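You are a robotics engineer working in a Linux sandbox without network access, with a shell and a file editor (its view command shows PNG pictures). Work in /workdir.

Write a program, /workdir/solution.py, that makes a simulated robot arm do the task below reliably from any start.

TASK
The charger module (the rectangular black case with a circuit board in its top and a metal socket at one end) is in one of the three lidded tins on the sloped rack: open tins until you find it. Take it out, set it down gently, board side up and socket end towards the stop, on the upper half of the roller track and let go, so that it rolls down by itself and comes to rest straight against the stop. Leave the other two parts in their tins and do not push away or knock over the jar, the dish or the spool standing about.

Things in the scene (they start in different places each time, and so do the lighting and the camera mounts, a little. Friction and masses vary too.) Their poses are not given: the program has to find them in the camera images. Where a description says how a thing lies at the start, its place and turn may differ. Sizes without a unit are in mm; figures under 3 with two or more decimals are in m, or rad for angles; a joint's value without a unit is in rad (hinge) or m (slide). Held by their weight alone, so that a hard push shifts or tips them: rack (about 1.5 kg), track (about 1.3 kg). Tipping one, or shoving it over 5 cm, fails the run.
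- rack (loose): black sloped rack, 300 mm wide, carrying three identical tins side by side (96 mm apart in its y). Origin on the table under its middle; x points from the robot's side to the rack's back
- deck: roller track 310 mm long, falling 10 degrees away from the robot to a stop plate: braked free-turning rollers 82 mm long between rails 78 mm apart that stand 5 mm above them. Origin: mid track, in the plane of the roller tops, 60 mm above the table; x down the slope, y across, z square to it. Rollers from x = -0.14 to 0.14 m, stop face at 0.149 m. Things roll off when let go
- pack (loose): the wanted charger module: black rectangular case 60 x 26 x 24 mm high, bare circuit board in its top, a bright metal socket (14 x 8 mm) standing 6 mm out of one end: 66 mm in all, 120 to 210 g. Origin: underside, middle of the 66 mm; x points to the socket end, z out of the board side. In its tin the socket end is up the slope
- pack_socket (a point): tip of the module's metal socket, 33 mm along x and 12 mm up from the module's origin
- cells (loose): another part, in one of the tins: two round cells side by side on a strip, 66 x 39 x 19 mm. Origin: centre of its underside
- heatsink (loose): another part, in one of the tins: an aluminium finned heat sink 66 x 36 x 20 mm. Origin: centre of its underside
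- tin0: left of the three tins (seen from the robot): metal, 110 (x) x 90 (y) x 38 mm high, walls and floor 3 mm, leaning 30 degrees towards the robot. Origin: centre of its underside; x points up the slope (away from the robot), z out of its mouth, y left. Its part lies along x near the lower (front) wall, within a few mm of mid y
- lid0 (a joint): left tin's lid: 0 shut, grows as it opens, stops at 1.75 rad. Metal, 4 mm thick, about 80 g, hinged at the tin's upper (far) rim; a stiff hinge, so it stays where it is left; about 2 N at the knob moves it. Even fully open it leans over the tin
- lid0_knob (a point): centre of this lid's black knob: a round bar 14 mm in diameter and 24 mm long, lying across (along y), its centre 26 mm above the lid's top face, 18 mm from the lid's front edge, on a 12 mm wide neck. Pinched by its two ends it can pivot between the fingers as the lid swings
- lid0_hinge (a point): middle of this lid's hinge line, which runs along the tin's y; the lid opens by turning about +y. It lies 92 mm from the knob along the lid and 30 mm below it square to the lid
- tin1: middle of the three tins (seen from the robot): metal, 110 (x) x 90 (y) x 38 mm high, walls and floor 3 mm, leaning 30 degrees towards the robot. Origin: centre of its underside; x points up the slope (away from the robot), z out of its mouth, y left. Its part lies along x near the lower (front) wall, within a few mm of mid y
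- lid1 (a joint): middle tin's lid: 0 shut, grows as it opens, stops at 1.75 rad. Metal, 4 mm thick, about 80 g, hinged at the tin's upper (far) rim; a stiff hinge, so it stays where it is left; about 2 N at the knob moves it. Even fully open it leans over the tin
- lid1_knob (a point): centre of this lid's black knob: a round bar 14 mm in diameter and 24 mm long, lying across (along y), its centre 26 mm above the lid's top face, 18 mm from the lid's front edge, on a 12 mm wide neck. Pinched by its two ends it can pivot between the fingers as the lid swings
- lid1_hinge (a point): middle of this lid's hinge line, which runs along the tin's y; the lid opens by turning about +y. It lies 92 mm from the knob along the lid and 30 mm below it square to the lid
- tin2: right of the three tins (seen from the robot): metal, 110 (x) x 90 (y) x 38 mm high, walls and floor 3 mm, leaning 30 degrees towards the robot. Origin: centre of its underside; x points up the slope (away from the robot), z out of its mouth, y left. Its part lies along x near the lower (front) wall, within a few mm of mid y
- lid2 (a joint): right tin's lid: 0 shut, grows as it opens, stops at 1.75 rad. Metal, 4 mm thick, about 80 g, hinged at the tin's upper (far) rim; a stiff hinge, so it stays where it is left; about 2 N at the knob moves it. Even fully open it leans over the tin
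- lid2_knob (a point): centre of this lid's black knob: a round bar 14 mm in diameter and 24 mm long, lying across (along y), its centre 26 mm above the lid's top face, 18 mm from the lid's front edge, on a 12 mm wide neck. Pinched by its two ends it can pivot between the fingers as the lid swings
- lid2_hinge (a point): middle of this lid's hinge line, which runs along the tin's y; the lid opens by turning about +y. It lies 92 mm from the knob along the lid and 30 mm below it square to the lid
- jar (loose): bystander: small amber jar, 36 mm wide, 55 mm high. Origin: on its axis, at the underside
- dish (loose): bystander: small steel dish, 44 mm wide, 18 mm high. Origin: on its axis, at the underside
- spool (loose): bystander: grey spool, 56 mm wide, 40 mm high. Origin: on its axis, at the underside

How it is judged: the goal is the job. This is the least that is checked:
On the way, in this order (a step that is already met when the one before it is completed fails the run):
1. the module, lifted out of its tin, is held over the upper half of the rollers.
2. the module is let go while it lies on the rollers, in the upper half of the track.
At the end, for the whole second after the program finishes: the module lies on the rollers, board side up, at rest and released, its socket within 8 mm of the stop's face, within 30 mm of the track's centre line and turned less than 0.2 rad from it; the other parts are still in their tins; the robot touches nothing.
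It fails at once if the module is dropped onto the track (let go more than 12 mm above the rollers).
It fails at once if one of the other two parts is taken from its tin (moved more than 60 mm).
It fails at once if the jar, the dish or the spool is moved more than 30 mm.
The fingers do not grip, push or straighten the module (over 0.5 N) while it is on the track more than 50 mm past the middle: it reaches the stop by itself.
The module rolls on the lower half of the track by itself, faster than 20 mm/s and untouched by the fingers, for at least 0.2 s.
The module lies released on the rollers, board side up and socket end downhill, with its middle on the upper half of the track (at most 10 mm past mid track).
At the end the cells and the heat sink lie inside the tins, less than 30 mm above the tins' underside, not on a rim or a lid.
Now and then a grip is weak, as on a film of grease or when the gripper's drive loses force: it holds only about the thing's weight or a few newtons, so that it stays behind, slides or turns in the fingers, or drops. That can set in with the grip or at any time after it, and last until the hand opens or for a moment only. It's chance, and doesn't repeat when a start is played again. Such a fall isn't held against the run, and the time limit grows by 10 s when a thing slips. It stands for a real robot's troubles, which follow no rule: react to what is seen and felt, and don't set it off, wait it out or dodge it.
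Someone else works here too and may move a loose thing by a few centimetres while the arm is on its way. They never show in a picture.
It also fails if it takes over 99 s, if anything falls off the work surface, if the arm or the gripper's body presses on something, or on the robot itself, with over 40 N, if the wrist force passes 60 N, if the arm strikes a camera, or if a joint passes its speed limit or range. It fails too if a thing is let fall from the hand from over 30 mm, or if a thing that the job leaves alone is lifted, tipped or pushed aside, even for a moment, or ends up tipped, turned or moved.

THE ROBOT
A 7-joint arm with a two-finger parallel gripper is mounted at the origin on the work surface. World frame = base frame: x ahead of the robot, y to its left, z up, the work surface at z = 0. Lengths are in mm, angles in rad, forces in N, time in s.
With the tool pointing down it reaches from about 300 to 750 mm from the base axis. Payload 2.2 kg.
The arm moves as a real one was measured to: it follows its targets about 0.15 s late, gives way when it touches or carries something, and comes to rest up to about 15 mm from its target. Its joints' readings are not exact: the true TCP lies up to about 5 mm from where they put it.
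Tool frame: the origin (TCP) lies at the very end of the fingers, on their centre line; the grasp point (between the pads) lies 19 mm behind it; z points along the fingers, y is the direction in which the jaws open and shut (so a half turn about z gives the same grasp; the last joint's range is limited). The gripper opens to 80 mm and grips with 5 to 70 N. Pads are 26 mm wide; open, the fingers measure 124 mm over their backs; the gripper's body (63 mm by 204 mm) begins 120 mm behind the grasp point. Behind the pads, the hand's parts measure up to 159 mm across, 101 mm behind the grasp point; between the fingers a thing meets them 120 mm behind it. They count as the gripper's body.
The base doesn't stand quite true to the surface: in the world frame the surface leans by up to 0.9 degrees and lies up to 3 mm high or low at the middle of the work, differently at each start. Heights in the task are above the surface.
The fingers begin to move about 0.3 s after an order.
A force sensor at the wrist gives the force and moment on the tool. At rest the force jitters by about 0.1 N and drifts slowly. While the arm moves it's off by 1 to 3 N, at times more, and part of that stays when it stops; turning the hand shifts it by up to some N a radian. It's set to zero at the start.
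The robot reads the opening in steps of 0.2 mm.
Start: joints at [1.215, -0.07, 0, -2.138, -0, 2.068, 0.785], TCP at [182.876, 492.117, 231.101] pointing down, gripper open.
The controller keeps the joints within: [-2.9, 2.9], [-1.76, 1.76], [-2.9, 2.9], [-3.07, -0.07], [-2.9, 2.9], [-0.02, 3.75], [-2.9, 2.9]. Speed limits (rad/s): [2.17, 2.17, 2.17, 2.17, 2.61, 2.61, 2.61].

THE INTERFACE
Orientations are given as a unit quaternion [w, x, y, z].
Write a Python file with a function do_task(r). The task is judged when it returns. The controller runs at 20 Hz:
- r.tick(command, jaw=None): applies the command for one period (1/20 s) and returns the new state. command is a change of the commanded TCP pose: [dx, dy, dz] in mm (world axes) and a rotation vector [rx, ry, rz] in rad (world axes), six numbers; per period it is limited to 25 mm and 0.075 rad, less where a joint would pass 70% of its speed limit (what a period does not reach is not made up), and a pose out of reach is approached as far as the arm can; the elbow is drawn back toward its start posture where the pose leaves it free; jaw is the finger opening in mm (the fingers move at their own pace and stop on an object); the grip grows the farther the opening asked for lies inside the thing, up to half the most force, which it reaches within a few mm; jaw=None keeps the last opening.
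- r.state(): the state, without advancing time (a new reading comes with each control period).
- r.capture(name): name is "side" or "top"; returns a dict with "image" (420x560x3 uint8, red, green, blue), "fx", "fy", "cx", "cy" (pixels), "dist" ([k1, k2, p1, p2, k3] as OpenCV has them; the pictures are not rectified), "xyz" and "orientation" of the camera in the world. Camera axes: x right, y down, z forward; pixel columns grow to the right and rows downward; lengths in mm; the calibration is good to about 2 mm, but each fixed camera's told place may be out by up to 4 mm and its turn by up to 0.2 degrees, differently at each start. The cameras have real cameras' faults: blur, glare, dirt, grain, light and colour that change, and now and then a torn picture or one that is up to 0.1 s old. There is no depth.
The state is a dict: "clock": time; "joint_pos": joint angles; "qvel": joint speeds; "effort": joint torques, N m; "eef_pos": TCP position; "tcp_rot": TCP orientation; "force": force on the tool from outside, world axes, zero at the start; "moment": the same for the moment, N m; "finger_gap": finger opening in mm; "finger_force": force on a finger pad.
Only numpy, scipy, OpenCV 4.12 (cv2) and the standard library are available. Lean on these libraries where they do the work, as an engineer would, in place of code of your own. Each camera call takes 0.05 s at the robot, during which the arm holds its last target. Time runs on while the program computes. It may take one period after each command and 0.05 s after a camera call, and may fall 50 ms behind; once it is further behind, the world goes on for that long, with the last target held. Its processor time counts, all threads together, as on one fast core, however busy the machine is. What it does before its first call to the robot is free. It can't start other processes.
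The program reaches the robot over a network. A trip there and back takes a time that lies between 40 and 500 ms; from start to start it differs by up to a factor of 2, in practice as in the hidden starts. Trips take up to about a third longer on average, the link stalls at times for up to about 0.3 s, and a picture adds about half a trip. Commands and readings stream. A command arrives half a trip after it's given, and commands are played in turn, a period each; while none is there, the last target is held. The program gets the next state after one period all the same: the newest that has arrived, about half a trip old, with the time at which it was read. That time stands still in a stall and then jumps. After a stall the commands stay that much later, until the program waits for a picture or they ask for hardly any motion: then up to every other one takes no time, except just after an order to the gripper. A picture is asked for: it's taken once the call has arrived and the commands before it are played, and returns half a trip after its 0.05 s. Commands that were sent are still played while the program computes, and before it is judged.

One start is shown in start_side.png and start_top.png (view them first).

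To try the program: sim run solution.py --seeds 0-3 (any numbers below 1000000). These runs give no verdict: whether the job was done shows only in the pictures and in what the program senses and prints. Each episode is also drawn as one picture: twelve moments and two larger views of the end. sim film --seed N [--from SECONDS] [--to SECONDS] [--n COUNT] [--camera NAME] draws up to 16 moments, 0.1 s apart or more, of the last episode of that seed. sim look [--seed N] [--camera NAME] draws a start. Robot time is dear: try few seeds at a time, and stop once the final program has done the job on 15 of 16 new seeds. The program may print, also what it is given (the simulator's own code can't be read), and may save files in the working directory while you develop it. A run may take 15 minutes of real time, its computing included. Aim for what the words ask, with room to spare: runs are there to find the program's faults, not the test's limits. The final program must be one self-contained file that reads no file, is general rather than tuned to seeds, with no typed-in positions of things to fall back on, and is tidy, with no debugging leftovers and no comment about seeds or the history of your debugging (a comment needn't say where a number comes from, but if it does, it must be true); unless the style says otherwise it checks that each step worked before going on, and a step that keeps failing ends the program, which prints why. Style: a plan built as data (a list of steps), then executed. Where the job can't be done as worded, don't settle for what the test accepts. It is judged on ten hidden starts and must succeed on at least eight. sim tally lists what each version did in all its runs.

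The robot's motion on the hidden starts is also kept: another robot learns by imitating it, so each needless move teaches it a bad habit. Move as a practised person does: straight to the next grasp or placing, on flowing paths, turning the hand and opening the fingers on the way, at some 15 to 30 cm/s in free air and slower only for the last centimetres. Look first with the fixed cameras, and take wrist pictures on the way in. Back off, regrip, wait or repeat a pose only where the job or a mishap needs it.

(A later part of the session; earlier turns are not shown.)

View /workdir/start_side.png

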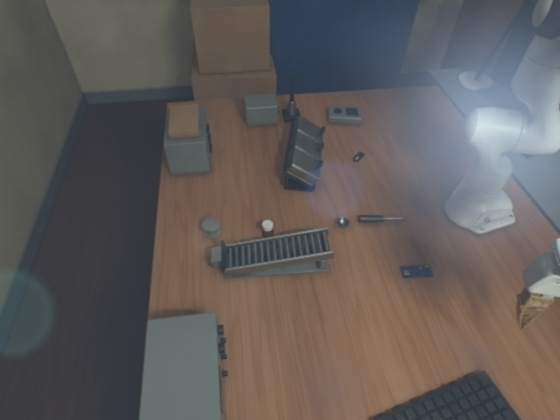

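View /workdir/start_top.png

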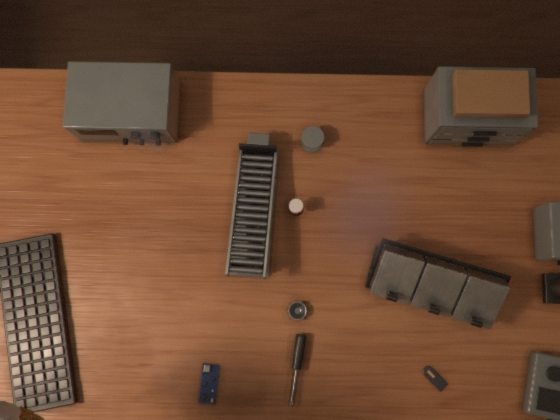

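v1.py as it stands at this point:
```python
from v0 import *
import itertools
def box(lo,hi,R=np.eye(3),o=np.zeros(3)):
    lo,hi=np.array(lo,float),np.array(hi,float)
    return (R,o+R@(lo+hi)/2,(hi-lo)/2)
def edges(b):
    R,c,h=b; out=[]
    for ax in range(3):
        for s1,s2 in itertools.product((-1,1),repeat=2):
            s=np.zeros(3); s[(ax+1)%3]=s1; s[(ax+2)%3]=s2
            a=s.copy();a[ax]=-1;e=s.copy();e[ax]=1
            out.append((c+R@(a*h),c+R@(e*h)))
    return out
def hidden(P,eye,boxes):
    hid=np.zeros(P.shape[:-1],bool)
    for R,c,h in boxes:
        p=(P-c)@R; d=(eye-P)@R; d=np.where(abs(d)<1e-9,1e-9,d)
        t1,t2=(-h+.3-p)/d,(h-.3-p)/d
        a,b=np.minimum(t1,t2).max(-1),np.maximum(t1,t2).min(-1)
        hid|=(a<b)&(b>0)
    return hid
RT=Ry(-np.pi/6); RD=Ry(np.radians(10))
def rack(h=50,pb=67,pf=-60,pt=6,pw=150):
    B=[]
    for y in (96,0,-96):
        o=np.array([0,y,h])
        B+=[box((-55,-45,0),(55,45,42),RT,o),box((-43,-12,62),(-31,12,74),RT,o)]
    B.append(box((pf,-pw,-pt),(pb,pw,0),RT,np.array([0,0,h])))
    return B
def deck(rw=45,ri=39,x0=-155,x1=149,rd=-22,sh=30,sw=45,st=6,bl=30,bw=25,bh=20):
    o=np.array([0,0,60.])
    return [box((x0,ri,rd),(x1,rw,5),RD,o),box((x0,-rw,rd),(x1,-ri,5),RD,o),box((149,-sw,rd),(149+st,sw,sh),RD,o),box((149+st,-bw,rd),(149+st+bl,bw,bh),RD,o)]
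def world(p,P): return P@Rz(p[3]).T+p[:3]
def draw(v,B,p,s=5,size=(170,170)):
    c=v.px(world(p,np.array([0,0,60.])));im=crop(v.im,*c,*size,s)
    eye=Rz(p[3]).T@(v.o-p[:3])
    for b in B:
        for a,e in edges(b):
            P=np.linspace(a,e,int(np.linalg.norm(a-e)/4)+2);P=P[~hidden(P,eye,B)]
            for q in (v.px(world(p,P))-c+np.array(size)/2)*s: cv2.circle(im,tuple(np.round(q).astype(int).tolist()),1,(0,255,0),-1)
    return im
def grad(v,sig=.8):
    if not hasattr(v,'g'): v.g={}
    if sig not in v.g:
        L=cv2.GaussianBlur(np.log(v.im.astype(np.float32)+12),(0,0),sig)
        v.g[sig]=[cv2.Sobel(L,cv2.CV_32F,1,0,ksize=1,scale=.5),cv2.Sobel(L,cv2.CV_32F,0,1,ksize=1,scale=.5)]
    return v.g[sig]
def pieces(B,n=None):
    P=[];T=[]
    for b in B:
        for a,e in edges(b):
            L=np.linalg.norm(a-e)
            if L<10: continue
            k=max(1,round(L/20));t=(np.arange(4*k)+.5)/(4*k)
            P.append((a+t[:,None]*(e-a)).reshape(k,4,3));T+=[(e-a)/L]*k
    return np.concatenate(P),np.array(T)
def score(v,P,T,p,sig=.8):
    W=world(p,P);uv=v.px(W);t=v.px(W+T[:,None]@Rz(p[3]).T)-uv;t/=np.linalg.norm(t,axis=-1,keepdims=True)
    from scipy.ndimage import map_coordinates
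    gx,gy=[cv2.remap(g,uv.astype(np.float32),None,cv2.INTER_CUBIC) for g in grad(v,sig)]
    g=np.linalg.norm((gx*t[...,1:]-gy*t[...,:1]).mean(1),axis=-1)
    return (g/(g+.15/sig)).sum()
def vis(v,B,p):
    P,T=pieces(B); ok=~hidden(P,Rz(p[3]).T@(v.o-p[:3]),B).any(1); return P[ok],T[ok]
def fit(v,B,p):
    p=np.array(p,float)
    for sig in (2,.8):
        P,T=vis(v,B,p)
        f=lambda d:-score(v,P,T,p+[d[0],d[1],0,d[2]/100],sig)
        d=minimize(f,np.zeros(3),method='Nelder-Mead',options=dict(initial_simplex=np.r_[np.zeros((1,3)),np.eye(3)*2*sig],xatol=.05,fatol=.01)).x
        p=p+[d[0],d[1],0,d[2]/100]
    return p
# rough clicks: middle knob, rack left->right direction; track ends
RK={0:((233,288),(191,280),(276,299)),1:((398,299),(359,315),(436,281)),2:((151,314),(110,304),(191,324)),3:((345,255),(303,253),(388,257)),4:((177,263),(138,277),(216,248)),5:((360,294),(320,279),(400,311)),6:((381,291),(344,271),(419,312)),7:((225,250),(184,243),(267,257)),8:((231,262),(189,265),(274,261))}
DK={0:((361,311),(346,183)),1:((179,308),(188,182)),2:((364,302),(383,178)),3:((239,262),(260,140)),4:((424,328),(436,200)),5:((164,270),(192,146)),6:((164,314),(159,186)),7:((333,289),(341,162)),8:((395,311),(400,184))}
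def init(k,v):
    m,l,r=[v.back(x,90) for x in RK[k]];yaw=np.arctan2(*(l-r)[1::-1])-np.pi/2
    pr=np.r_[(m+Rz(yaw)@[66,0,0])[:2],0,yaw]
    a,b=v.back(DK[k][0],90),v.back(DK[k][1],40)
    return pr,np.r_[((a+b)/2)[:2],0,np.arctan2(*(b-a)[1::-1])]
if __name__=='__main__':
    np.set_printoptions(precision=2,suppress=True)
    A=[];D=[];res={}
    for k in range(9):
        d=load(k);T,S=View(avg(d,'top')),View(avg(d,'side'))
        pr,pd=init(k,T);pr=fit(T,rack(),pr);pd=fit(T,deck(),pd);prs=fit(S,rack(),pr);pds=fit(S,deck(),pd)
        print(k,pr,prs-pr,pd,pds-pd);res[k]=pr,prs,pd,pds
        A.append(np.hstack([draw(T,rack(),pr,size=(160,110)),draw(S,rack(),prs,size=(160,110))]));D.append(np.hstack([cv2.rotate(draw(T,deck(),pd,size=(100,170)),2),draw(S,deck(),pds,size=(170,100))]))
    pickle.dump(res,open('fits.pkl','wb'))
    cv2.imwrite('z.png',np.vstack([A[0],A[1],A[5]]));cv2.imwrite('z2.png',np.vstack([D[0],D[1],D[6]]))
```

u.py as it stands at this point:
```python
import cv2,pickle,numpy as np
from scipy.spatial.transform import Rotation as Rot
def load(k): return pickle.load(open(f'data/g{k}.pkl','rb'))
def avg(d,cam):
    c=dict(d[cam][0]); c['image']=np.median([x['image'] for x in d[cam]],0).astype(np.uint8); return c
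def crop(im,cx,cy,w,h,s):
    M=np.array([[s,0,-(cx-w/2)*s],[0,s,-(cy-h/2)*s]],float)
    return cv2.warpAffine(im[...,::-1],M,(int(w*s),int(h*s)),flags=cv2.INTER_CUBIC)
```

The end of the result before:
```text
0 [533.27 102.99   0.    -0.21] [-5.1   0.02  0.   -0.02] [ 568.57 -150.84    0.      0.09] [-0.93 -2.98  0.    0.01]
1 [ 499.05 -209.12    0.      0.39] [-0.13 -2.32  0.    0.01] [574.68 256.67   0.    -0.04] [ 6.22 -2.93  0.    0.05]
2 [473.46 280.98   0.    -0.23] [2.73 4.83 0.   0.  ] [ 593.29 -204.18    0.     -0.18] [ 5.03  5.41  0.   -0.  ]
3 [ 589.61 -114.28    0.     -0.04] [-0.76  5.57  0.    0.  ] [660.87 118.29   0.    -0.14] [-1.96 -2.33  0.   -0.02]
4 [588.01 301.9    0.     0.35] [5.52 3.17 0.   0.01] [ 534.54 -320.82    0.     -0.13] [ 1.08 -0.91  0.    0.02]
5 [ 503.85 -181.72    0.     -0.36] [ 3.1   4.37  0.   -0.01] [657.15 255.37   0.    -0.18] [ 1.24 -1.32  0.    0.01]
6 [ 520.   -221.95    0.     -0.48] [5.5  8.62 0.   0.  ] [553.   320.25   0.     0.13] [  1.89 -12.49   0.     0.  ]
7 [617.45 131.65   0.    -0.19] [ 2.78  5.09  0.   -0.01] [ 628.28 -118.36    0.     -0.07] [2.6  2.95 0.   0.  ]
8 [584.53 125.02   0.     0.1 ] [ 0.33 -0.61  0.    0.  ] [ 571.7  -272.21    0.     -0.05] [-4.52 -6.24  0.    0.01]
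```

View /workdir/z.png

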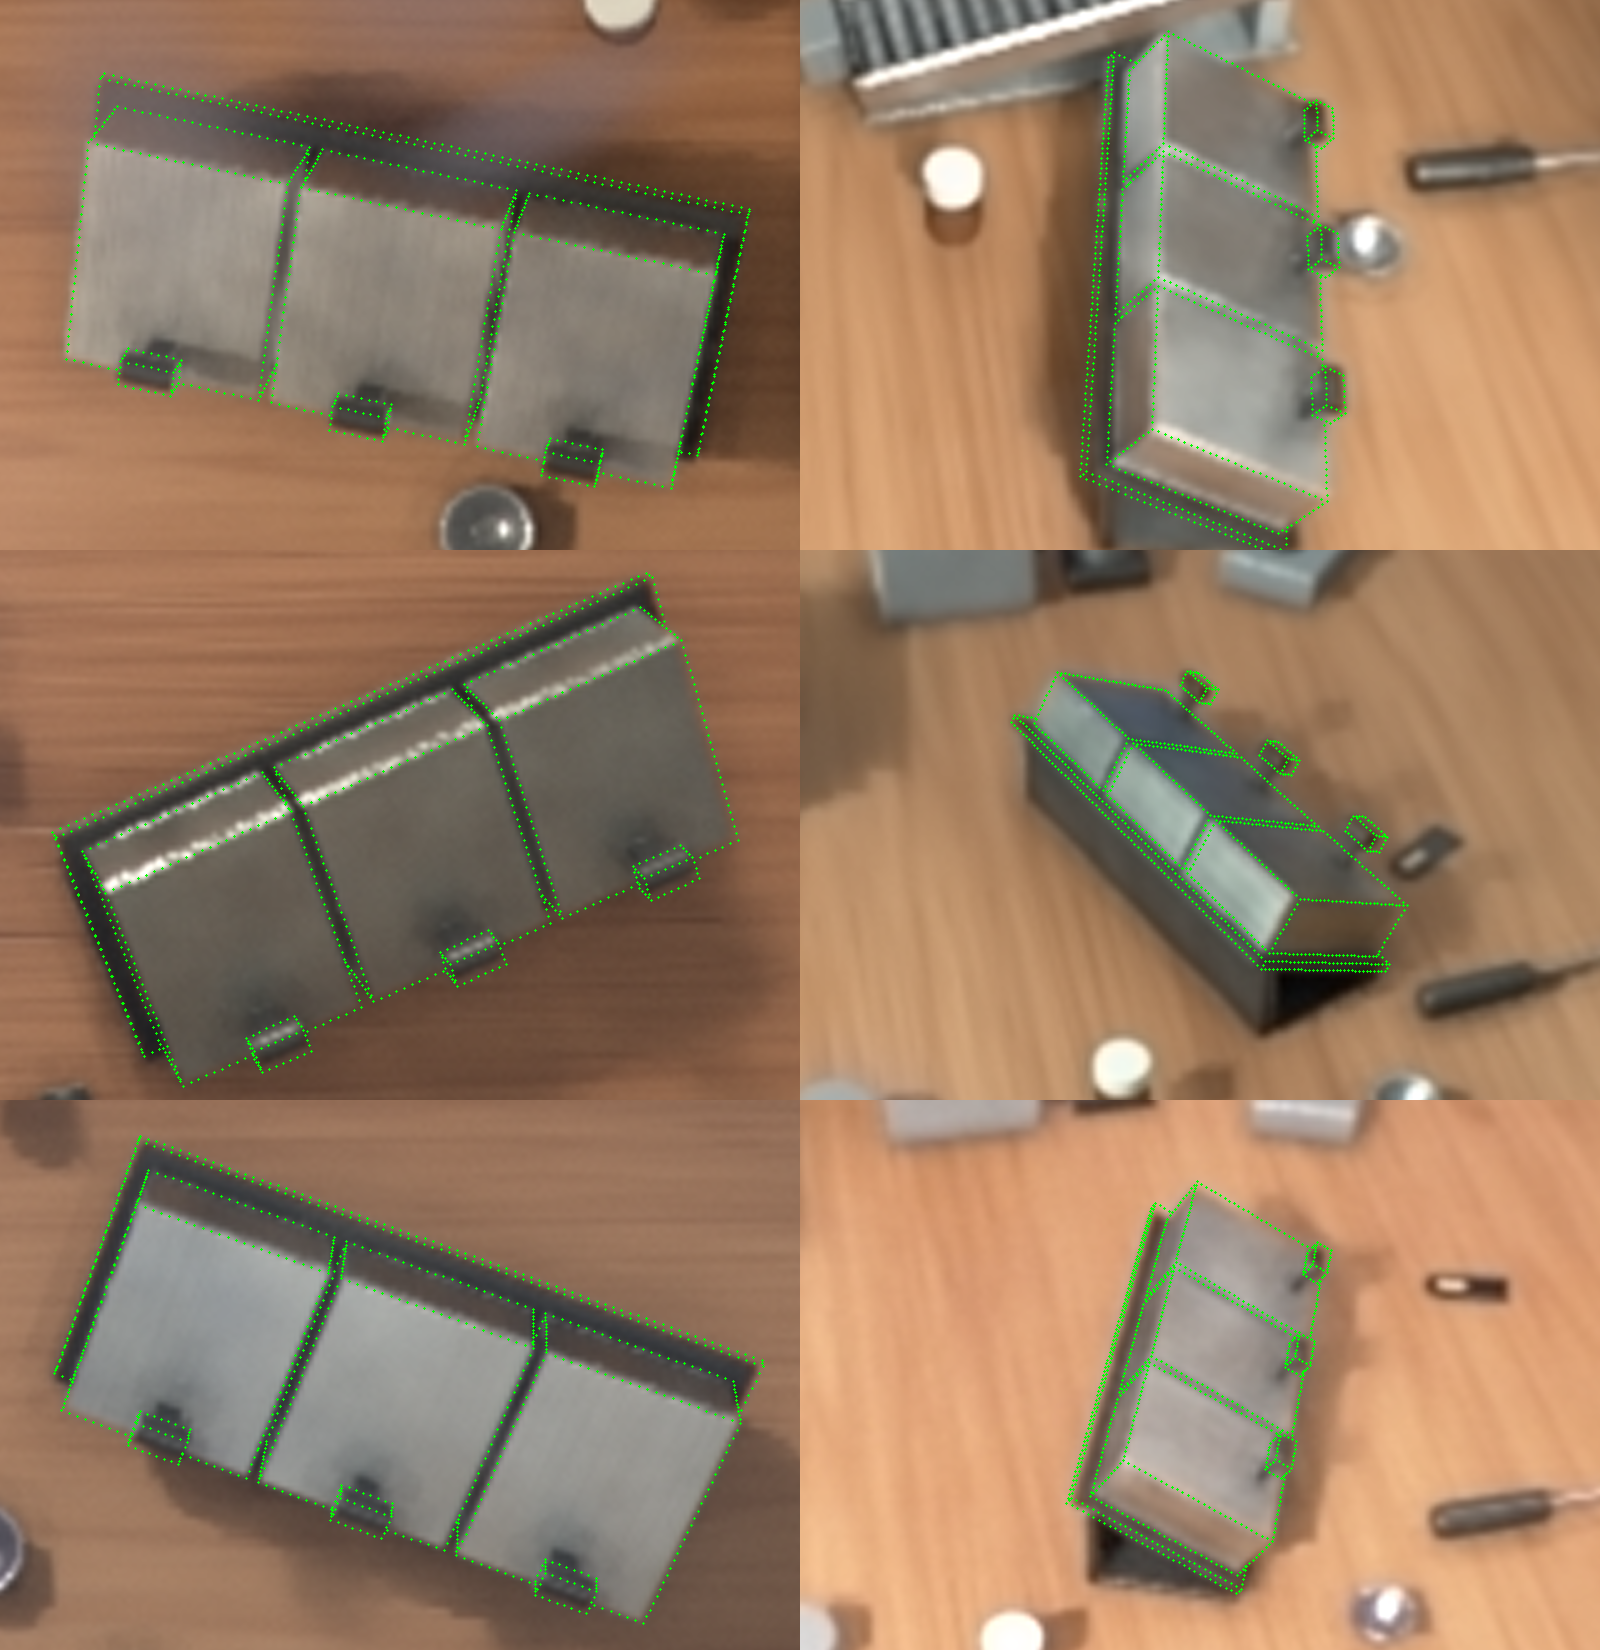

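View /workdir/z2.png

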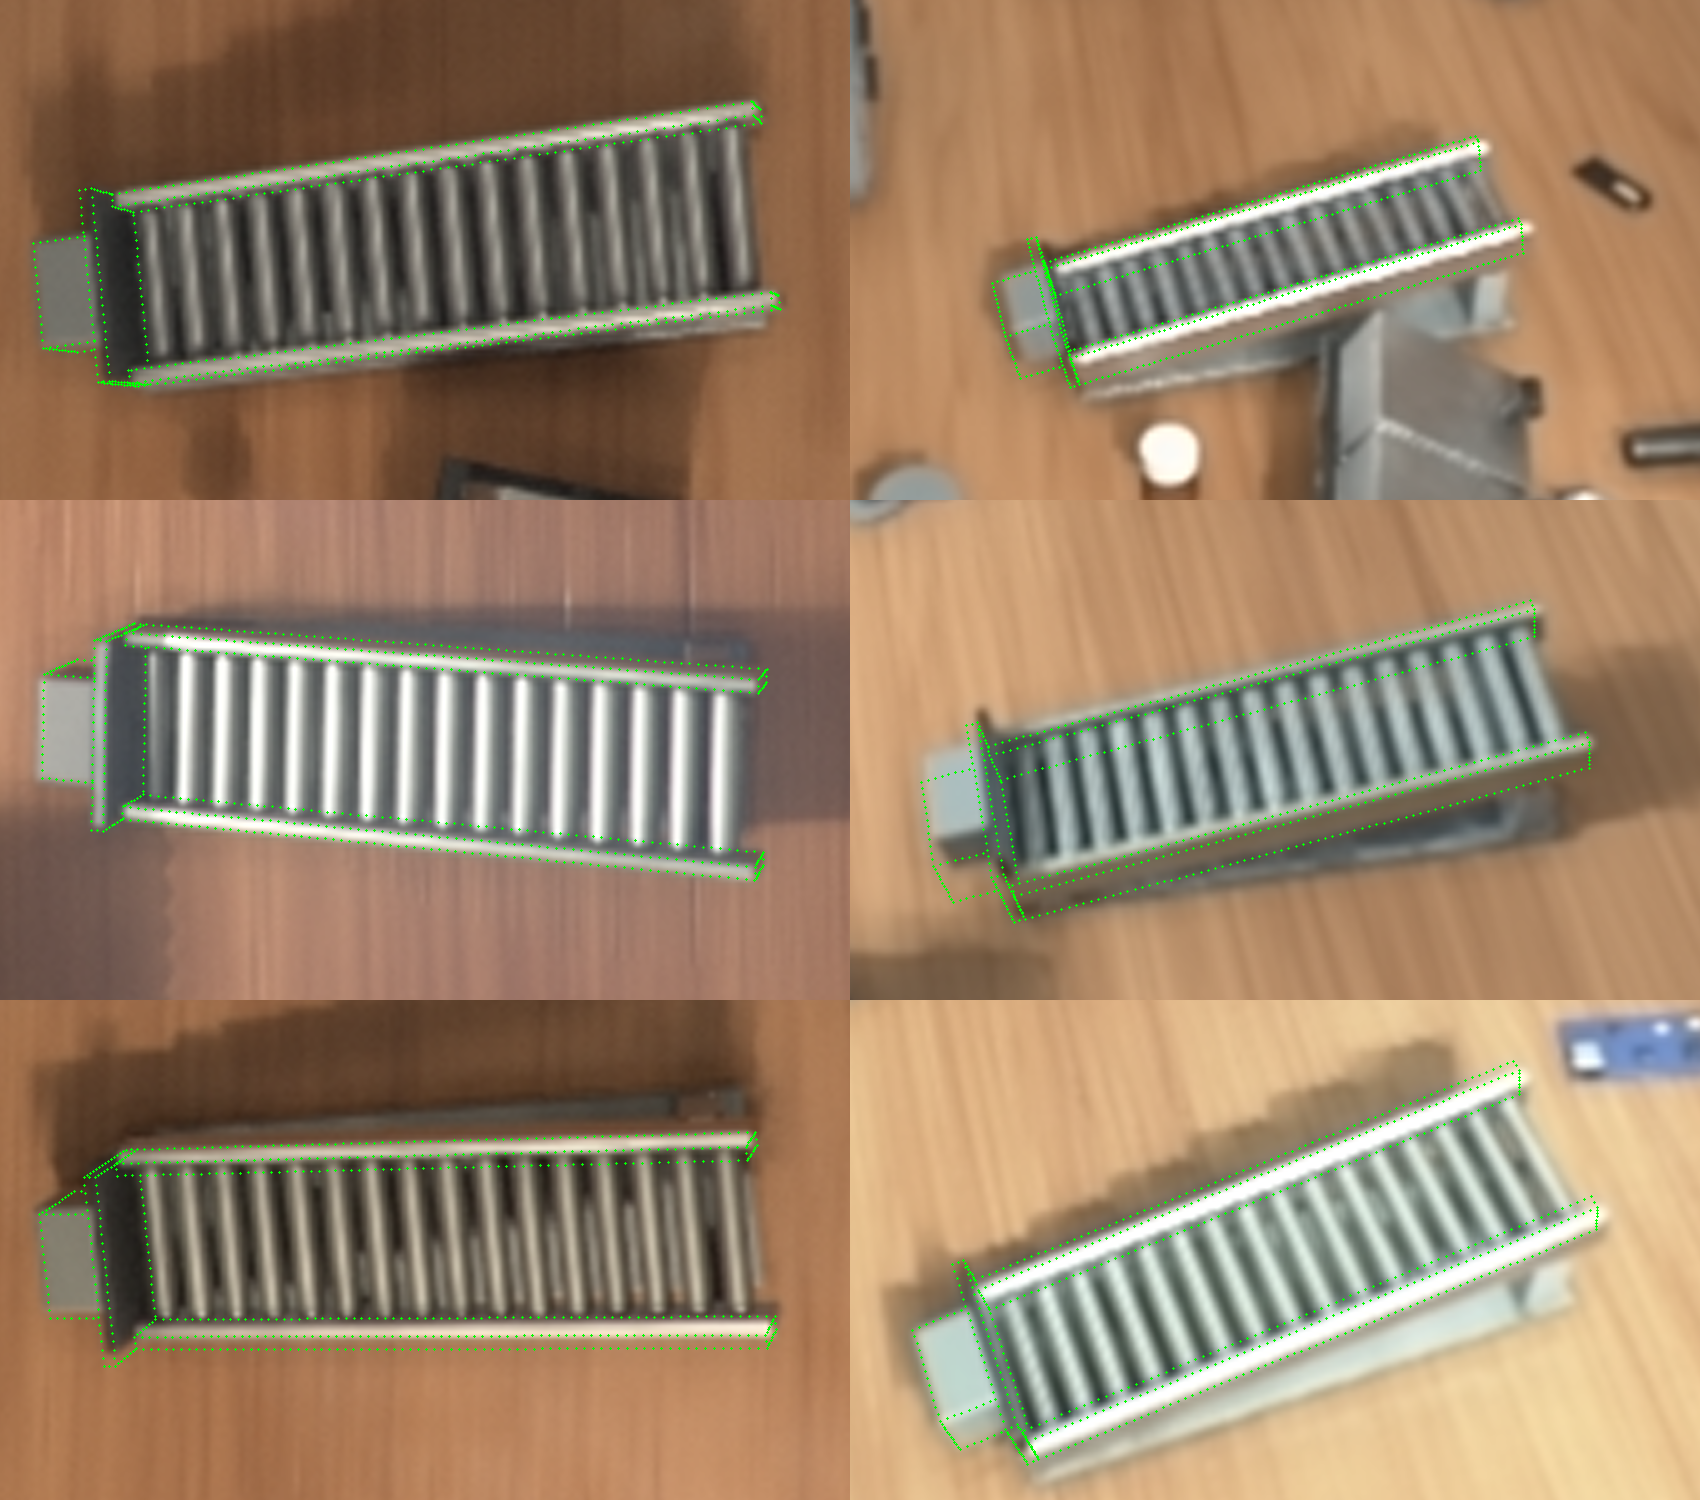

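```bash
cd /workdir; cat > v2.py <<'E'
from v1 import *
import v1
np.set_printoptions(precision=2,suppress=True)
res=pickle.load(open('fits.pkl','rb'))
V={k:(View(avg(load(k),'top')),View(avg(load(k),'side'))) for k in res}
# rectified mean of the track in its own plane
for ci,name in ((0,'top'),(1,'side')):
  rows=[]
  for z in (5,30):
    ims=[]
    for k in res:
        p=res[k][2+ci];R=Rz(p[3])@RD
        ims.append(rectify(V[k][ci],p[:3]+[0,0,60]+R[:,2]*z,R[:,0],R[:,1],(-180,220),(-70,70),4).astype(float))
    m=np.mean(ims,0).astype(np.uint8)[...,::-1].copy()
    for x in range(-160,220,20): cv2.line(m,((x+180)*4,0),((x+180)*4,20),(0,255,0)); cv2.putText(m,str(x),((x+180)*4-15,35),0,.5,(0,255,0))
    for y in range(-60,70,10): cv2.line(m,(0,(70-y)*4),(20,(70-y)*4),(0,255,0));cv2.putText(m,str(y),(22,(70-y)*4+5),0,.5,(0,255,0))
    rows.append(m)
  if ci==0: cv2.imwrite('z.png',np.vstack(rows))
def segs(E):
    P=[];T=[]
    for a,e in E:
        a,e=RD@a+[0,0,60],RD@e+[0,0,60]
        L=np.linalg.norm(a-e);k=max(1,round(L/20));t=(np.arange(4*k)+.5)/(4*k)
        P.append((a+t[:,None]*(e-a)).reshape(k,4,3));T+=[(e-a)/L]*k
    return np.concatenate(P),np.array(T)
def dk(d):
    ri,ro,x0,sh,sb,bx,bw,bh,sw=d
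    E=[((-150,y,5),(145,y,5)) for y in (ri,-ri,ro,-ro)]
    E+=[((sb,-sw,sh),(sb,sw,sh)),((bx,-bw,bh),(bx,bw,bh))]+[((162,y,bh),(bx,y,bh)) for y in (bw,-bw)]
    E+=[((x0,y-3,5),(x0,y+3,5)) for y in (42,-42)]+[((149,y-3,5),(149,y+3,5)) for y in (42,-42)]
    return segs([(np.array(a,float),np.array(b,float)) for a,b in E])
def fit2(v,P,T,p):
    for sig in (1.5,.7):
        f=lambda d:-score(v,P,T,p+[d[0],d[1],0,d[2]/100],sig)
        d=minimize(f,np.zeros(3),method='Nelder-Mead',options=dict(initial_simplex=np.r_[np.zeros((1,3)),np.eye(3)*2*sig],xatol=.05,fatol=.01)).x
        p=p+[d[0],d[1],0,d[2]/100]
    return p
d=np.array([39,45,-155,30,155,185,25,20,40.])
for it in range(4):
    ps={k:[fit2(v,*dk(d),res[k][2]) for v in V[k]] for k in res}
    for i in range(8):
        g=np.arange(-5,5.1,.5);sc=[]
        for x in g:
            e=d.copy();e[i]+=x;PT=dk(e);sc.append(sum(score(v,*PT,p,.7) for k in res for v,p in zip(V[k],ps[k])))
        d[i]+=g[np.argmax(sc)]
    print(d)
for k in res: print(ps[k][0],ps[k][1]-ps[k][0])
for name,v0_ in (('pb',67),('pf',-60),('pt',6),('pw',150)):
    g=v0_+np.arange(-6,6.1,1);sc=[sum(score(V[k][c],*vis(V[k][c],rack(**{name:x}),res[k][c]),res[k][c]) for k in res for c in (0,1)) for x in g];print(name,g[np.argmax(sc)])
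E
python3 v2.py
```

View /workdir/z.png

```text
[  40.    44.5 -155.    27.   155.   186.5   25.5   21.    40. ]
[  40.5   40.5 -155.    27.   155.   186.5   25.5   20.5   40. ]
[  41.    41.  -155.    26.5  155.   186.5   25.5   20.    40. ]
[  42.    42.  -155.    24.5  155.   186.5   25.5   20.    40. ]
[ 567.   -154.33    0.      0.09] [-5.67 -1.15  0.    0.  ]
[573.04 259.4    0.    -0.04] [ 4.19 -5.32  0.    0.01]
[ 593.   -206.39    0.     -0.18] [ 3.04  8.16  0.   -0.  ]
[660.03 120.92   0.    -0.14] [-1.64 -4.34  0.   -0.02]
[ 533.21 -319.84    0.     -0.13] [ 4.81 -1.28  0.    0.02]
[658.55 258.42   0.    -0.18] [-0.81  0.88  0.    0.01]
[552.35 318.22   0.     0.13] [ 0.57  1.16  0.   -0.  ]
[ 627.24 -114.57    0.     -0.07] [ 1.59 -6.84  0.    0.01]
[ 570.59 -271.29    0.     -0.05] [-1.89 -6.49  0.    0.01]
pb 65.0
pf -65.0
pt 1.0
pw 151.0
```

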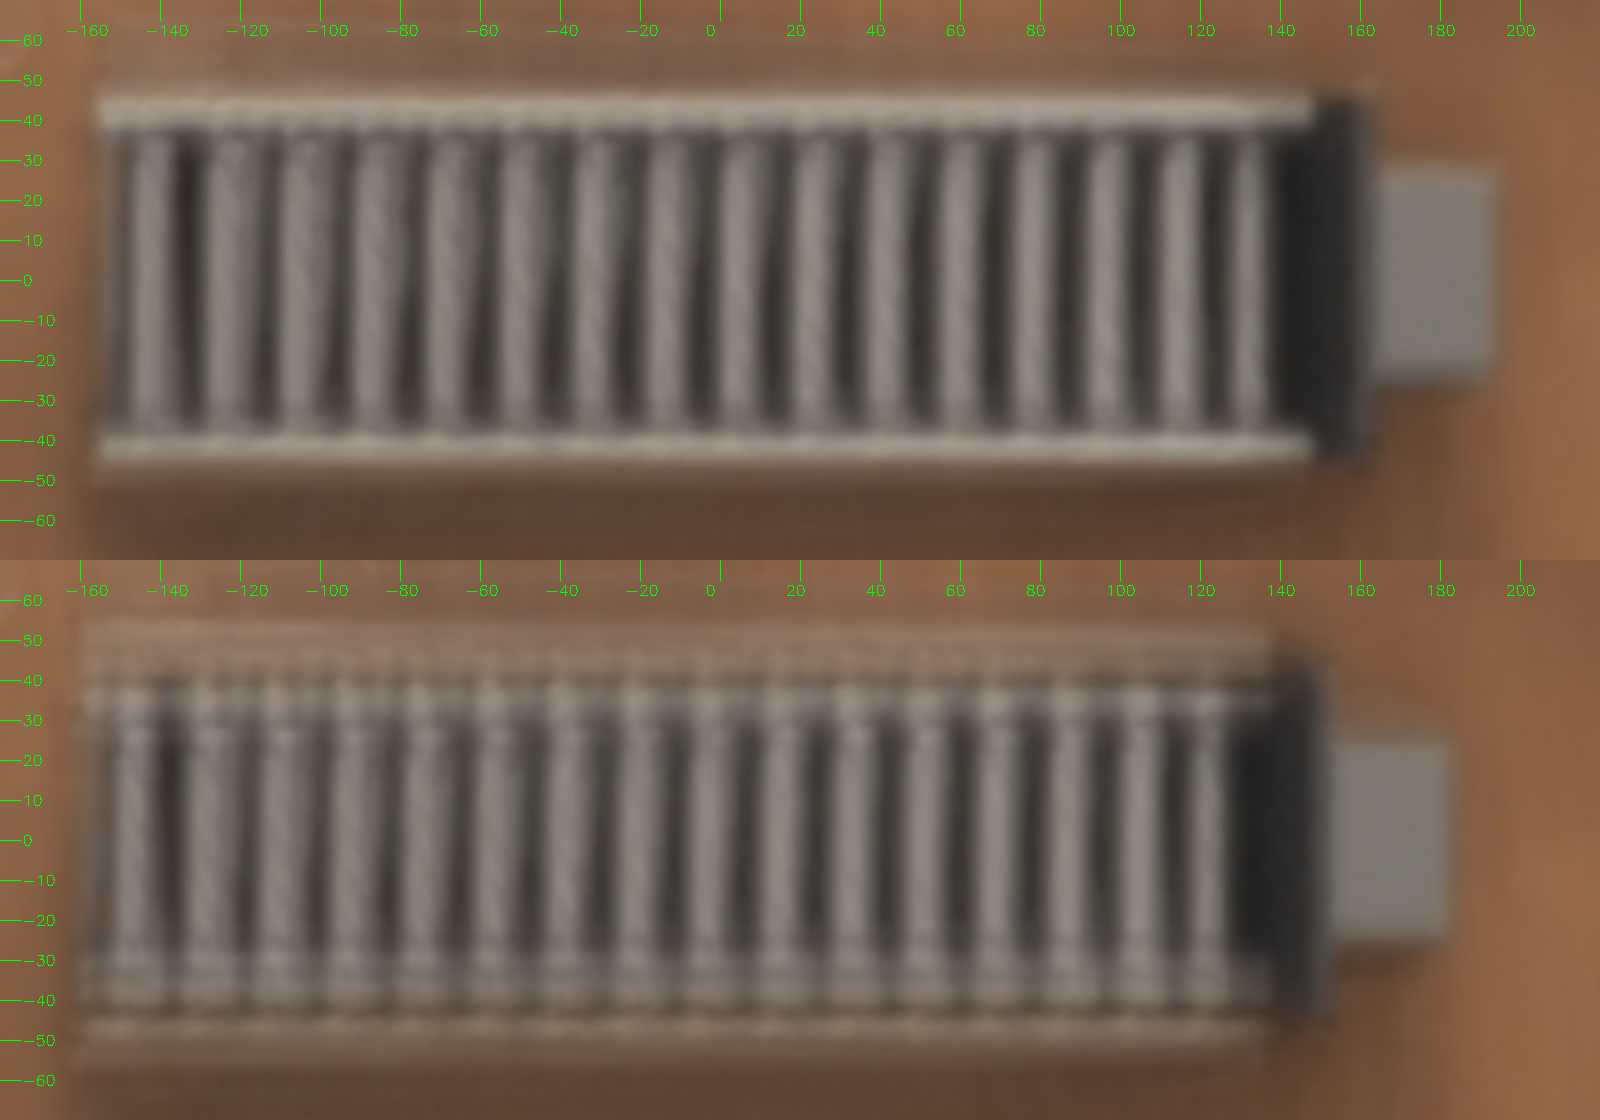

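```bash
cd /workdir; cat > p1_vision.py <<'E'
"""Find the charger module in three lidded tins and let it roll down the roller track.

Lengths are in mm, angles in rad, forces in N. The rack and the track are found by fitting
wire-frame models to the pictures of both fixed cameras. The job is a list of steps (see
`make_plan`); each step checks its own result and is tried again when that check fails.
"""
import itertools
from collections import deque, namedtuple

import cv2
import numpy as np
from scipy.interpolate import CubicSpline
from scipy.spatial.transform import Rotation, Slerp

cv2.setNumThreads(1)

# ---------------------------------------------------------------- geometry

X, Y, Z = np.eye(3)
TIN_LEAN = np.radians(30)
TIN_Y = (96.0, 0.0, -96.0)
TIN_HEIGHT = 48.0                      # of a tin's origin above the table
HINGE = np.array([55.0, 0.0, 38.0])    # in the tin's frame
KNOB = np.array([-92.0, 0.0, 30.0])    # from the hinge, in the lid's frame
TRACK_FALL = np.radians(10)
TRACK_HEIGHT = 60.0


def unit(v):
    return v / np.maximum(np.linalg.norm(v, axis=-1, keepdims=True), 1e-9)


def turn(axis, angle):
    return Rotation.from_rotvec(axis * angle).as_matrix()


def from_quaternion(wxyz):
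    return Rotation.from_quat(np.roll(wxyz, -1)).as_matrix()


class Frame:
    """A position and an orientation."""

    def __init__(self, p=(0, 0, 0), R=np.eye(3)):
        self.p, self.R = np.array(p, float), R

    def __call__(self, points):
        return np.asarray(points, float) @ self.R.T + self.p

    def __matmul__(self, other):
        return Frame(self(other.p), self.R @ other.R)

    def local(self, points):
        return (points - self.p) @ self.R

    def moved(self, shift):
        return Frame(self.p + shift, self.R)


def on_table(place):
    """The frame of a thing standing at place = (x, y, yaw)."""
    return Frame((place[0], place[1], 0), turn(Z, place[2]))


def tin_frame(i):
    """Tin i in the rack's frame, whose origin is taken under the middle tin's origin."""
    return Frame((0, TIN_Y[i], TIN_HEIGHT), turn(Y, -TIN_LEAN))


def lid_frame(i, angle):
    return tin_frame(i) @ Frame(HINGE, turn(Y, angle))


DECK = Frame((0, 0, TRACK_HEIGHT), turn(Y, TRACK_FALL))


class Box:
    def __init__(self, frame, low, high):
        low, high = np.array(low, float), np.array(high, float)
        self.frame, self.half = frame @ Frame((low + high) / 2), (high - low) / 2

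    def placed(self, frame):
        return Box(frame @ self.frame, -self.half, self.half)

    def edges(self):
        corners = np.array(list(itertools.product((-1, 1), repeat=3)))
        return [self.frame(np.array([a, b]) * self.half)
                for a, b in itertools.combinations(corners, 2) if (a != b).sum() == 1]

    def distance(self, points):
        out = np.abs(self.frame.local(points)) - self.half
        return np.linalg.norm(np.maximum(out, 0), axis=-1) + np.minimum(out.max(-1), 0)

    def hides(self, points, eye):
        start = self.frame.local(points)
        ray = self.frame.local(eye) - start + 1e-9
        t0, t1 = (0.3 - self.half - start) / ray, (self.half - 0.3 - start) / ray
        enter, leave = np.minimum(t0, t1).max(-1), np.maximum(t0, t1).min(-1)
        return (enter < leave) & (leave > 0)


def hand_boxes(tcp, gap):
    """Boxes round the fingers, their drive and the gripper's body."""
    return [Box(tcp, (-14, -gap / 2 - 22, -120), (14, gap / 2 + 22, 0)),
            Box(tcp, (-25, -80, -140), (25, 80, -110)),
            Box(tcp, (-32, -102, -215), (32, 102, -139))]


def arm_boxes(state):
    """Boxes round the hand and the arm's links, to tell what they hide from a camera."""
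    link, joints = Frame(), []
    for a, d, twist, q in zip((0, 0, 0, 82.5, -82.5, 0, 88), (333, 0, 316, 0, 384, 0, 0),
                              (0, -1, 1, 1, -1, 1, 1), state["joint_pos"]):
        link = link @ Frame(a * X, turn(X, twist * np.pi / 2)) @ Frame(d * Z, turn(Z, q))
        joints.append(link.p)
    boxes = hand_boxes(Frame(state["eef_pos"], from_quaternion(state["tcp_rot"])), state["finger_gap"])
    boxes.append(Box(link, (-55, -55, -90), (55, 55, 110)))
    for a, b, radius in ((joints[1], joints[3], 80), (joints[3], joints[4], 75), (joints[4], joints[6], 60)):
        along = Rotation.align_vectors([b - a], [Z])[0].as_matrix()
        boxes.append(Box(Frame(a, along), [-radius] * 3, (radius, radius, np.linalg.norm(b - a) + radius)))
    return boxes


# ---------------------------------------------------------------- models of the things

class Model:
    """A thing as the cameras see it: short pieces of edge, solid boxes, and spots that are not wood.

    An edge is (end, end, side), where side points to its brighter side, or is zero if either may be.
    """

    def __init__(self, edges, boxes, spots):
        points, along, bright = [], [], []
        for a, b, side in edges:
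            count = max(1, round(np.linalg.norm(b - a) / 22))
            steps = (np.arange(3 * count) + 0.5) / (3 * count)
            points.append((a + np.outer(steps, b - a)).reshape(count, 3, 3))
            along += [unit(b - a)] * count
            bright += [side] * count
        self.points, self.along, self.bright = np.concatenate(points), np.array(along), np.array(bright)
        self.boxes, self.spots = boxes, np.array(spots)


def rack_model(lid_angles):
    plate = Box(tin_frame(1), (-62, -150, -6), (65, 150, 0))
    boxes, spots = [plate], []
    lines = [tin_frame(1)([a, b]) for a, b in itertools.pairwise(
        [(-62, 150, 0), (65, 150, 0), (65, -150, 0), (-62, -150, 0)])]
    for i, angle in enumerate(lid_angles):
        tin, lid = tin_frame(i), lid_frame(i, angle)
        if angle == 0:
            parts = [Box(tin, (-55, -45, 0), (55, 45, 42))]
        else:
            parts = [Box(tin, (-55, -45, 0), (55, 45, 38)), Box(lid, (-110, -45, 0), (0, 45, 4))]
        parts.append(Box(lid, KNOB - (6, 12, 6), KNOB + (6, 12, 6)))
        boxes += parts
        lines += [e for box in parts for e in box.edges() if np.linalg.norm(e[1] - e[0]) > 10]
        spots += [tin((x, y, 40)) for x in (-35, 0, 35) for y in (-30, 0, 30)]
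    return Model([(a, b, 0 * X) for a, b in lines], boxes, spots)


def track_model():
    edges = [((-155, y + 3 * s, 5), (149, y + 3 * s, 5), -s * Y) for y in (-42, 42) for s in (-1, 1)]
    edges += [((x + 4.6 * s, -14, -2), (x + 4.6 * s, 14, -2), -s * X)
              for x in np.linspace(-140, 136, 16) for s in (-1, 1)]
    edges += [((-155, y - 2, 5), (-155, y + 2, 5), X) for y in (-42, 42)]
    edges += [((149, y - 2, 5), (149, y + 2, 5), -X) for y in (-42, 42)]
    edges += [((155, -42, 28), (155, 42, 28), 0 * X), ((186, -25, 21), (186, 25, 21), 0 * X)]
    edges += [((162, y, 21), (186, y, 21), 0 * X) for y in (-25, 25)]
    boxes = [Box(DECK, (-155, -45, -25), (149, 45, -2)), Box(DECK, (149, -45, -25), (155, 45, 28))]
    spots = [(x, y, 0) for x in np.linspace(-140, 140, 9) for y in (-25, 0, 25)] + [(172, 0, 21)] * 3
    return Model([(DECK(a), DECK(b), DECK.R @ side) for a, b, side in edges], boxes, DECK(spots))


# ---------------------------------------------------------------- vision

def sample(image, pixels):
    """The image's values at pixels of shape (..., 2)."""
    flat = pixels.reshape(len(pixels), -1, 2).astype(np.float32)
    return cv2.remap(image, flat, None, cv2.INTER_LINEAR).reshape(pixels.shape[:-1] + image.shape[2:])


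class View:
    """One undistorted picture, its camera, and the boxes that stood in the way."""

    def __init__(self, shot, in_the_way):
        self.K = np.array([[shot["fx"], 0, shot["cx"]], [0, shot["fy"], shot["cy"]], [0, 0, 1]])
        self.camera = Frame(shot["xyz"], from_quaternion(shot["orientation"]))
        self.image = cv2.undistort(shot["image"], self.K, np.asarray(shot["dist"], float))
        self.in_the_way = in_the_way
        self.log = np.log(self.image.astype(np.float32) + 12)
        smooth = cv2.GaussianBlur(self.log, (0, 0), 0.7)
        self.gx, self.gy = (cv2.Sobel(smooth, -1, dx, 1 - dx, ksize=1, scale=0.5) for dx in (1, 0))

    def pixels(self, points):
        q = self.camera.local(points) @ self.K.T
        return q[..., :2] / q[..., 2:]

    def pixels_at(self, places, points):
        """Pixels of a thing's points, for each of many places (x, y, yaw) of the thing."""
        c, s = np.cos(places[:, 2]), np.sin(places[:, 2])
        zero = np.zeros(len(places))
        to_camera = np.array([[c, -s, zero, places[:, 0] - self.camera.p[0]],
                              [s, c, zero, places[:, 1] - self.camera.p[1]],
                              [zero, zero, zero + 1, zero - self.camera.p[2]]])
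        rows = np.einsum("ij,jkn->ink", self.K @ self.camera.R.T, to_camera).astype(np.float32)
        flat = points.reshape(-1, 3)
        u, v, w = rows @ np.vstack([flat.T, np.ones(len(flat))]).astype(np.float32)
        return cv2.merge([u / w, v / w]).reshape((len(places),) + points.shape[:-1] + (2,))

    def sees(self, points, boxes=()):
        hidden = np.zeros(points.shape[:-1], bool)
        for box in (*self.in_the_way, *boxes):
            hidden |= box.hides(points, self.camera.p)
        return ~hidden

    def edge_field(self):
        """Blurred map of edge direction (as cos and sin of twice its angle) and of what is not wood."""
        c = (self.gx ** 2 - self.gy ** 2).sum(-1)
        s = 2 * (self.gx * self.gy).sum(-1)
        scale = np.hypot(c, s) + 0.08 ** 2
        redness = self.log[..., 0] - self.log[..., 2]
        wood = np.median(redness[100:-60:4, 140:-140:4])
        other = np.clip((wood - redness) / (0.5 * wood), 0, 1)
        return cv2.GaussianBlur(cv2.merge([c / scale, s / scale, other]), (0, 0), 1.2)


class Match:
    """Scores places of a model in one view, using the edges that show from near a given place."""

    def __init__(self, view, model, place):
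        frame = on_table(place)
        points = frame(model.points)
        shown = view.sees(points, [box.placed(frame) for box in model.boxes]).all(1)
        middle = points[shown, 1]
        pixel = view.pixels(middle)
        along = unit(view.pixels(middle + model.along[shown] @ frame.R.T) - pixel)
        self.normal = along[:, ::-1] * (1, -1)
        self.sign = np.sign(((view.pixels(middle + model.bright[shown] @ frame.R.T) - pixel) * self.normal).sum(1))
        self.view, self.model, self.points = view, model, model.points[shown]

    def rough(self, places, field):
        nx, ny = self.normal.T.astype(np.float32)
        seen = sample(field, self.view.pixels_at(places, self.points[:, 1]))
        edges = (seen[..., 0] @ (nx * nx - ny * ny) + seen[..., 1] @ (2 * nx * ny)) / len(nx)
        return edges + 0.3 * sample(field, self.view.pixels_at(places, self.model.spots))[..., 2].mean(1)

    def fine(self, places):
        pixels = self.view.pixels_at(places, self.points)
        across = sum(np.einsum("npkc,p->npc", sample(g, pixels), n) for g, n in
                     zip((self.view.gx, self.view.gy), self.normal.T.astype(np.float32))) / 3
        step = np.where(self.sign == 0, np.linalg.norm(across, axis=-1), 1.7 * across[..., 2] * self.sign)
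        return (step / (np.abs(step) + 0.15)).mean(1)


def grid(*axes):
    return np.stack(np.meshgrid(*axes, indexing="ij"), -1).reshape(-1, len(axes))


PLACE_UNIT = np.array([1.0, 1.0, 0.008])    # changes of (x, y, yaw) that move the edges about alike
NEIGHBOURS = grid(*[(-1, 0, 1)] * 3) * PLACE_UNIT
Fit = namedtuple("Fit", "place score")


def refine(view, model, place, steps=(3, 1.5, 0.7, 0.3)):
    """Climb from a place to the nearest best fit."""
    match = Match(view, model, place)
    if len(match.points) < 15:
        return Fit(place, 0.0)
    for step in steps:
        for _ in range(4):
            places = place + step * NEIGHBOURS
            scores = match.fine(places)
            if (places[scores.argmax()] == place).all():
                break
            place = places[scores.argmax()]
    return Fit(place, float(scores.max()))


def search(view, field, model, xs, ys, yaws, keep=6):
    """The best fit among the most promising, well separated places of a grid."""
    places, scores = [], []
    for yaw in yaws:
        match = Match(view, model, (np.mean(xs), np.mean(ys), yaw))
        if len(match.points) >= 15:
            places.append(grid(xs, ys, [yaw]))
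            scores.append(match.rough(places[-1], field))
    if not places:
        return Fit(None, 0.0)
    places, scores = np.concatenate(places), np.concatenate(scores)
    best = np.argsort(-scores)[:400]
    places, fits = places[best], []
    while len(places) and len(fits) < keep:
        fits.append(refine(view, model, places[0], steps=(3, 1.5)))
        places = places[np.abs((places - places[0]) / PLACE_UNIT).max(1) > 11]
    return refine(view, model, max(fits, key=lambda fit: fit.score).place, steps=(1.5, 0.7, 0.3))


def search_table(view, field, model):
    """Search all of the table within reach; the things face away from the robot, give or take."""
    return search(view, field, model, np.arange(380, 760, 8), np.arange(-460, 461, 8), np.arange(-0.78, 0.79, 0.06))


def search_near(view, model, place):
    shifts = np.arange(-66, 67, 6)
    return search(view, view.edge_field(), model, place[0] + shifts, place[1] + shifts,
                  place[2] + np.arange(-0.25, 0.26, 0.05), keep=4)
E
cat > t1.py <<'E'
from p1_vision import *
import pickle,time
np.set_printoptions(precision=3,suppress=True)
res=pickle.load(open('fits.pkl','rb'))
for k in range(10):
    d=pickle.load(open(f'data/g{k}.pkl','rb'))
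    t=time.process_time()
    T,S=[View(d[c][0],arm_boxes(d['state'])) for c in ('top','side')]
    f=T.edge_field();t1=time.process_time()
    for j,m in enumerate((rack_model([0,0,0]),track_model())):
        a=search_table(T,f,m); t2=time.process_time(); b=search_near(S,m,a.place);t3=time.process_time()
        print(k,a.place,round(a.score,2),a.place-res[k][2*j][[0,1,3]] if k<9 else '','side',b.place-a.place,round(b.score,2),[ (refine(View(x,[]),m,a.place).place-a.place)[:2].round(1) for x in d['top'][1:]])
print(t1-t,t3-t2,time.process_time()-t)
E
OMP_NUM_THREADS=1 python3 t1.py
```

```text
0 [534.7   103.     -0.214] 0.5 [1.435 0.008 0.   ] side [-6.4  -0.7  -0.01] 0.43 [array([0., 0.]), array([0., 0.])]
0 [ 566.2  -150.6     0.09] 0.72 [-2.371  0.244 -0.   ] side [-4.8    2.3    0.004] 0.64 [array([0., 0.]), array([0., 0.])]
1 [ 499.8  -209.2     0.39] 0.58 [ 0.75  -0.08   0.001] side [ 0.4   -8.7    0.003] 0.47 [array([0., 0.]), array([0., 0.])]
1 [576.2   256.1    -0.038] 0.67 [ 1.521 -0.574  0.   ] side [ 2.6   -6.7    0.006] 0.6 [array([0., 0.]), array([0., 0.])]
2 [474.1   281.     -0.234] 0.5 [ 0.636  0.022 -0.001] side [2.2   3.4   0.003] 0.43 [array([0., 0.]), array([0., 0.])]
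2 [ 593.7   -203.2     -0.178] 0.72 [0.408 0.984 0.001] side [ 3.3   11.7   -0.002] 0.54 [array([0., 0.]), array([0., 0.])]
3 [ 590.8   -114.5     -0.038] 0.59 [ 1.194 -0.223  0.002] side [-0.3    5.3   -0.006] 0.4 [array([0. , 0.3]), array([0., 0.])]
3 [658.2   117.8    -0.134] 0.67 [-2.672 -0.493  0.002] side [ 0.3    4.1   -0.018] 0.68 [array([0., 0.]), array([0., 0.])]
4 [590.3   303.      0.345] 0.55 [ 2.288  1.097 -0.008] side [3.3   1.1   0.011] 0.42 [array([0., 0.]), array([0., 0.])]
4 [ 533.5   -316.3     -0.134] 0.72 [-1.044  4.525 -0.001] side [5.7  3.   0.02] 0.55 [array([0., 0.]), array([0., 0.])]
5 [ 504.7   -182.3     -0.365] 0.6 [ 0.847 -0.583 -0.   ] side [ 2.7    3.    -0.002] 0.47 [array([0., 0.]), array([0., 0.])]
5 [657.4   255.     -0.182] 0.72 [ 0.248 -0.368  0.001] side [-0.7   -0.8    0.006] 0.63 [array([0., 0.]), array([0., 0.])]
6 [ 521.    -222.      -0.474] 0.61 [ 1.002 -0.046  0.004] side [ 5.7    6.3   -0.012] 0.56 [array([ 0. , -0.7]), array([0., 0.])]
6 [551.3   314.5     0.138] 0.71 [-1.7   -5.746  0.006] side [ 1.5   -0.3   -0.009] 0.64 [array([0., 0.]), array([-0.3,  0. ])]
7 [619.3 131.3  -0.2] 0.67 [ 1.85  -0.354 -0.006] side [ 2.3    3.8   -0.002] 0.53 [array([0. , 0.3]), array([0., 0.])]
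7 [ 627.2   -117.8     -0.066] 0.72 [-1.075  0.556 -0.   ] side [1.5   2.2   0.006] 0.48 [array([0., 0.]), array([0., 0.])]
8 [586.1   125.2     0.094] 0.55 [ 1.566  0.175 -0.002] side [-1.2   -2.     0.006] 0.36 [array([0. , 0.3]), array([0., 0.])]
8 [ 570.8   -267.7     -0.054] 0.74 [-0.902  4.506 -0.002] side [-2.6   -2.3    0.006] 0.56 [array([0., 0.]), array([ 0. , -0.3])]
9 [ 569.2   -140.5     -0.237] 0.6  side [-1.1    6.4    0.003] 0.42 [array([-0.3,  0. ]), array([0., 0.])]
9 [644.4   220.7     0.165] 0.71  side [-3.     6.4    0.018] 0.68 [array([0.4, 0. ]), array([0.4, 0. ])]
0.016594172999999657 0.03438825699999981 0.6556875839999998
```

```bash
cd /workdir; cat > e1.py <<'E'

import pickle
def do_task(r):
    L=[];shots=[];tag=['']
    s=r.state();S=[s]
    def meas(): return Frame(S[0]['eef_pos'],from_quaternion(S[0]['tcp_rot']))
    st=dict(cmd=meas(),ref=meas(),b=np.zeros(3),rb=np.zeros(3))
    def send(ref,jaw=None):
        t=Frame(ref.p+st['b'],Rotation.from_rotvec(st['rb']).as_matrix()@ref.R)
        S[0]=r.tick(np.r_[t.p-st['cmd'].p,Rotation.from_matrix(t.R@st['cmd'].R.T).as_rotvec()],jaw)
        st['cmd']=t;st['ref']=ref;L.append(dict(S[0],ref=ref.p,refR=ref.R,cmd=t.p,cmdR=t.R,tag=tag[0],jaw=jaw))
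    def move(g,T,jaw=None):
        a=st['ref'];sl=Slerp([0,1],Rotation.from_matrix([a.R,g.R]));n=int(T*20)
        for u in np.arange(1,n+1)/n:
            u=min(1,u**3*(10-15*u+6*u*u));send(Frame(a.p+u*(g.p-a.p),sl(u).as_matrix()),jaw)
    def hold(n,jaw=None):
        for _ in range(n): send(st['ref'],jaw)
    def settle(n=20):
        for _ in range(n):
            m=meas();st['b']+=.12*(st['ref'].p-m.p);st['rb']+=.12*Rotation.from_matrix(st['ref'].R@m.R.T).as_rotvec();send(st['ref'])
    def look():
        c={n:r.capture(n) for n in('top','side')};S[0]=r.state();shots.append(dict(c,state=S[0],tag=tag[0]));return [View(c[n],arm_boxes(S[0])) for n in c]
    T,Sd=look();m=rack_model([0,0,0]);a=search_table(T,T.edge_field(),m);b=search_near(Sd,m,a.place)
    pl=a.place+(b.place-a.place)*[.45,.2,.2];print(a,b,r.state()['clock']);F=on_table(pl)
    def hand(t): return F.R@turn(Y,-t)@np.diag([1.,-1,-1])
    try:
      for i in range(3):
        R=hand(np.radians(10));kn=lambda a:(F@lid_frame(i,a))(KNOB)+R[:,2]*12
        tag[0]=f'pre{i}';move(Frame(kn(0)-R[:,2]*50,R),2.4 if i==0 else 1.2,50);hold(10);tag[0]=f'set{i}';settle();look()
        tag[0]=f'in{i}';move(Frame(kn(0),R),.8);hold(6);settle(12)
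        tag[0]=f'close{i}';hold(20,18)
        if i==0: look()
        tag[0]=f'arc{i}';n=50
        for u in np.arange(1,n+1)/n:
            send(Frame(kn(1.62*(3*u*u-2*u**3)),R))
        hold(8);tag[0]=f'rel{i}';hold(14,50)
        tag[0]=f'up{i}';move(st['ref'].moved(Z*55+F.R@[-10,0,0]),.6)
        move(Frame((F@tin_frame(i))((-30,0,135)),hand(np.radians(20))),1.);hold(8);tag[0]=f'look{i}';look()
    finally:
        import os;pickle.dump(dict(L=L,shots=shots,pl=pl),open(f'data/e{len([x for x in os.listdir("data") if x[0]=="e"])}.pkl','wb'))
E
cat p1_vision.py e1.py > ex.py; sim run ex.py --seeds 0
```

```text
seed 0: ran (39.02 s, 0.57 s of it while the program computed)
  peaks (forces smoothed over 0.04 s; joint_speed as a share of its limit): {'wrist_N': 6.46, 'joint_speed': 0.49}
  printed:
    Fit(place=array([ 5.347e+02,  1.030e+02, -2.136e-01]), score=0.4980823770782944) Fit(place=array([ 5.283e+02,  1.023e+02, -2.240e-01]), score=0.43307916581262706) 0.85
seed 0 drawn, picture: /workdir/pics/film_11_0.png
1 run
```

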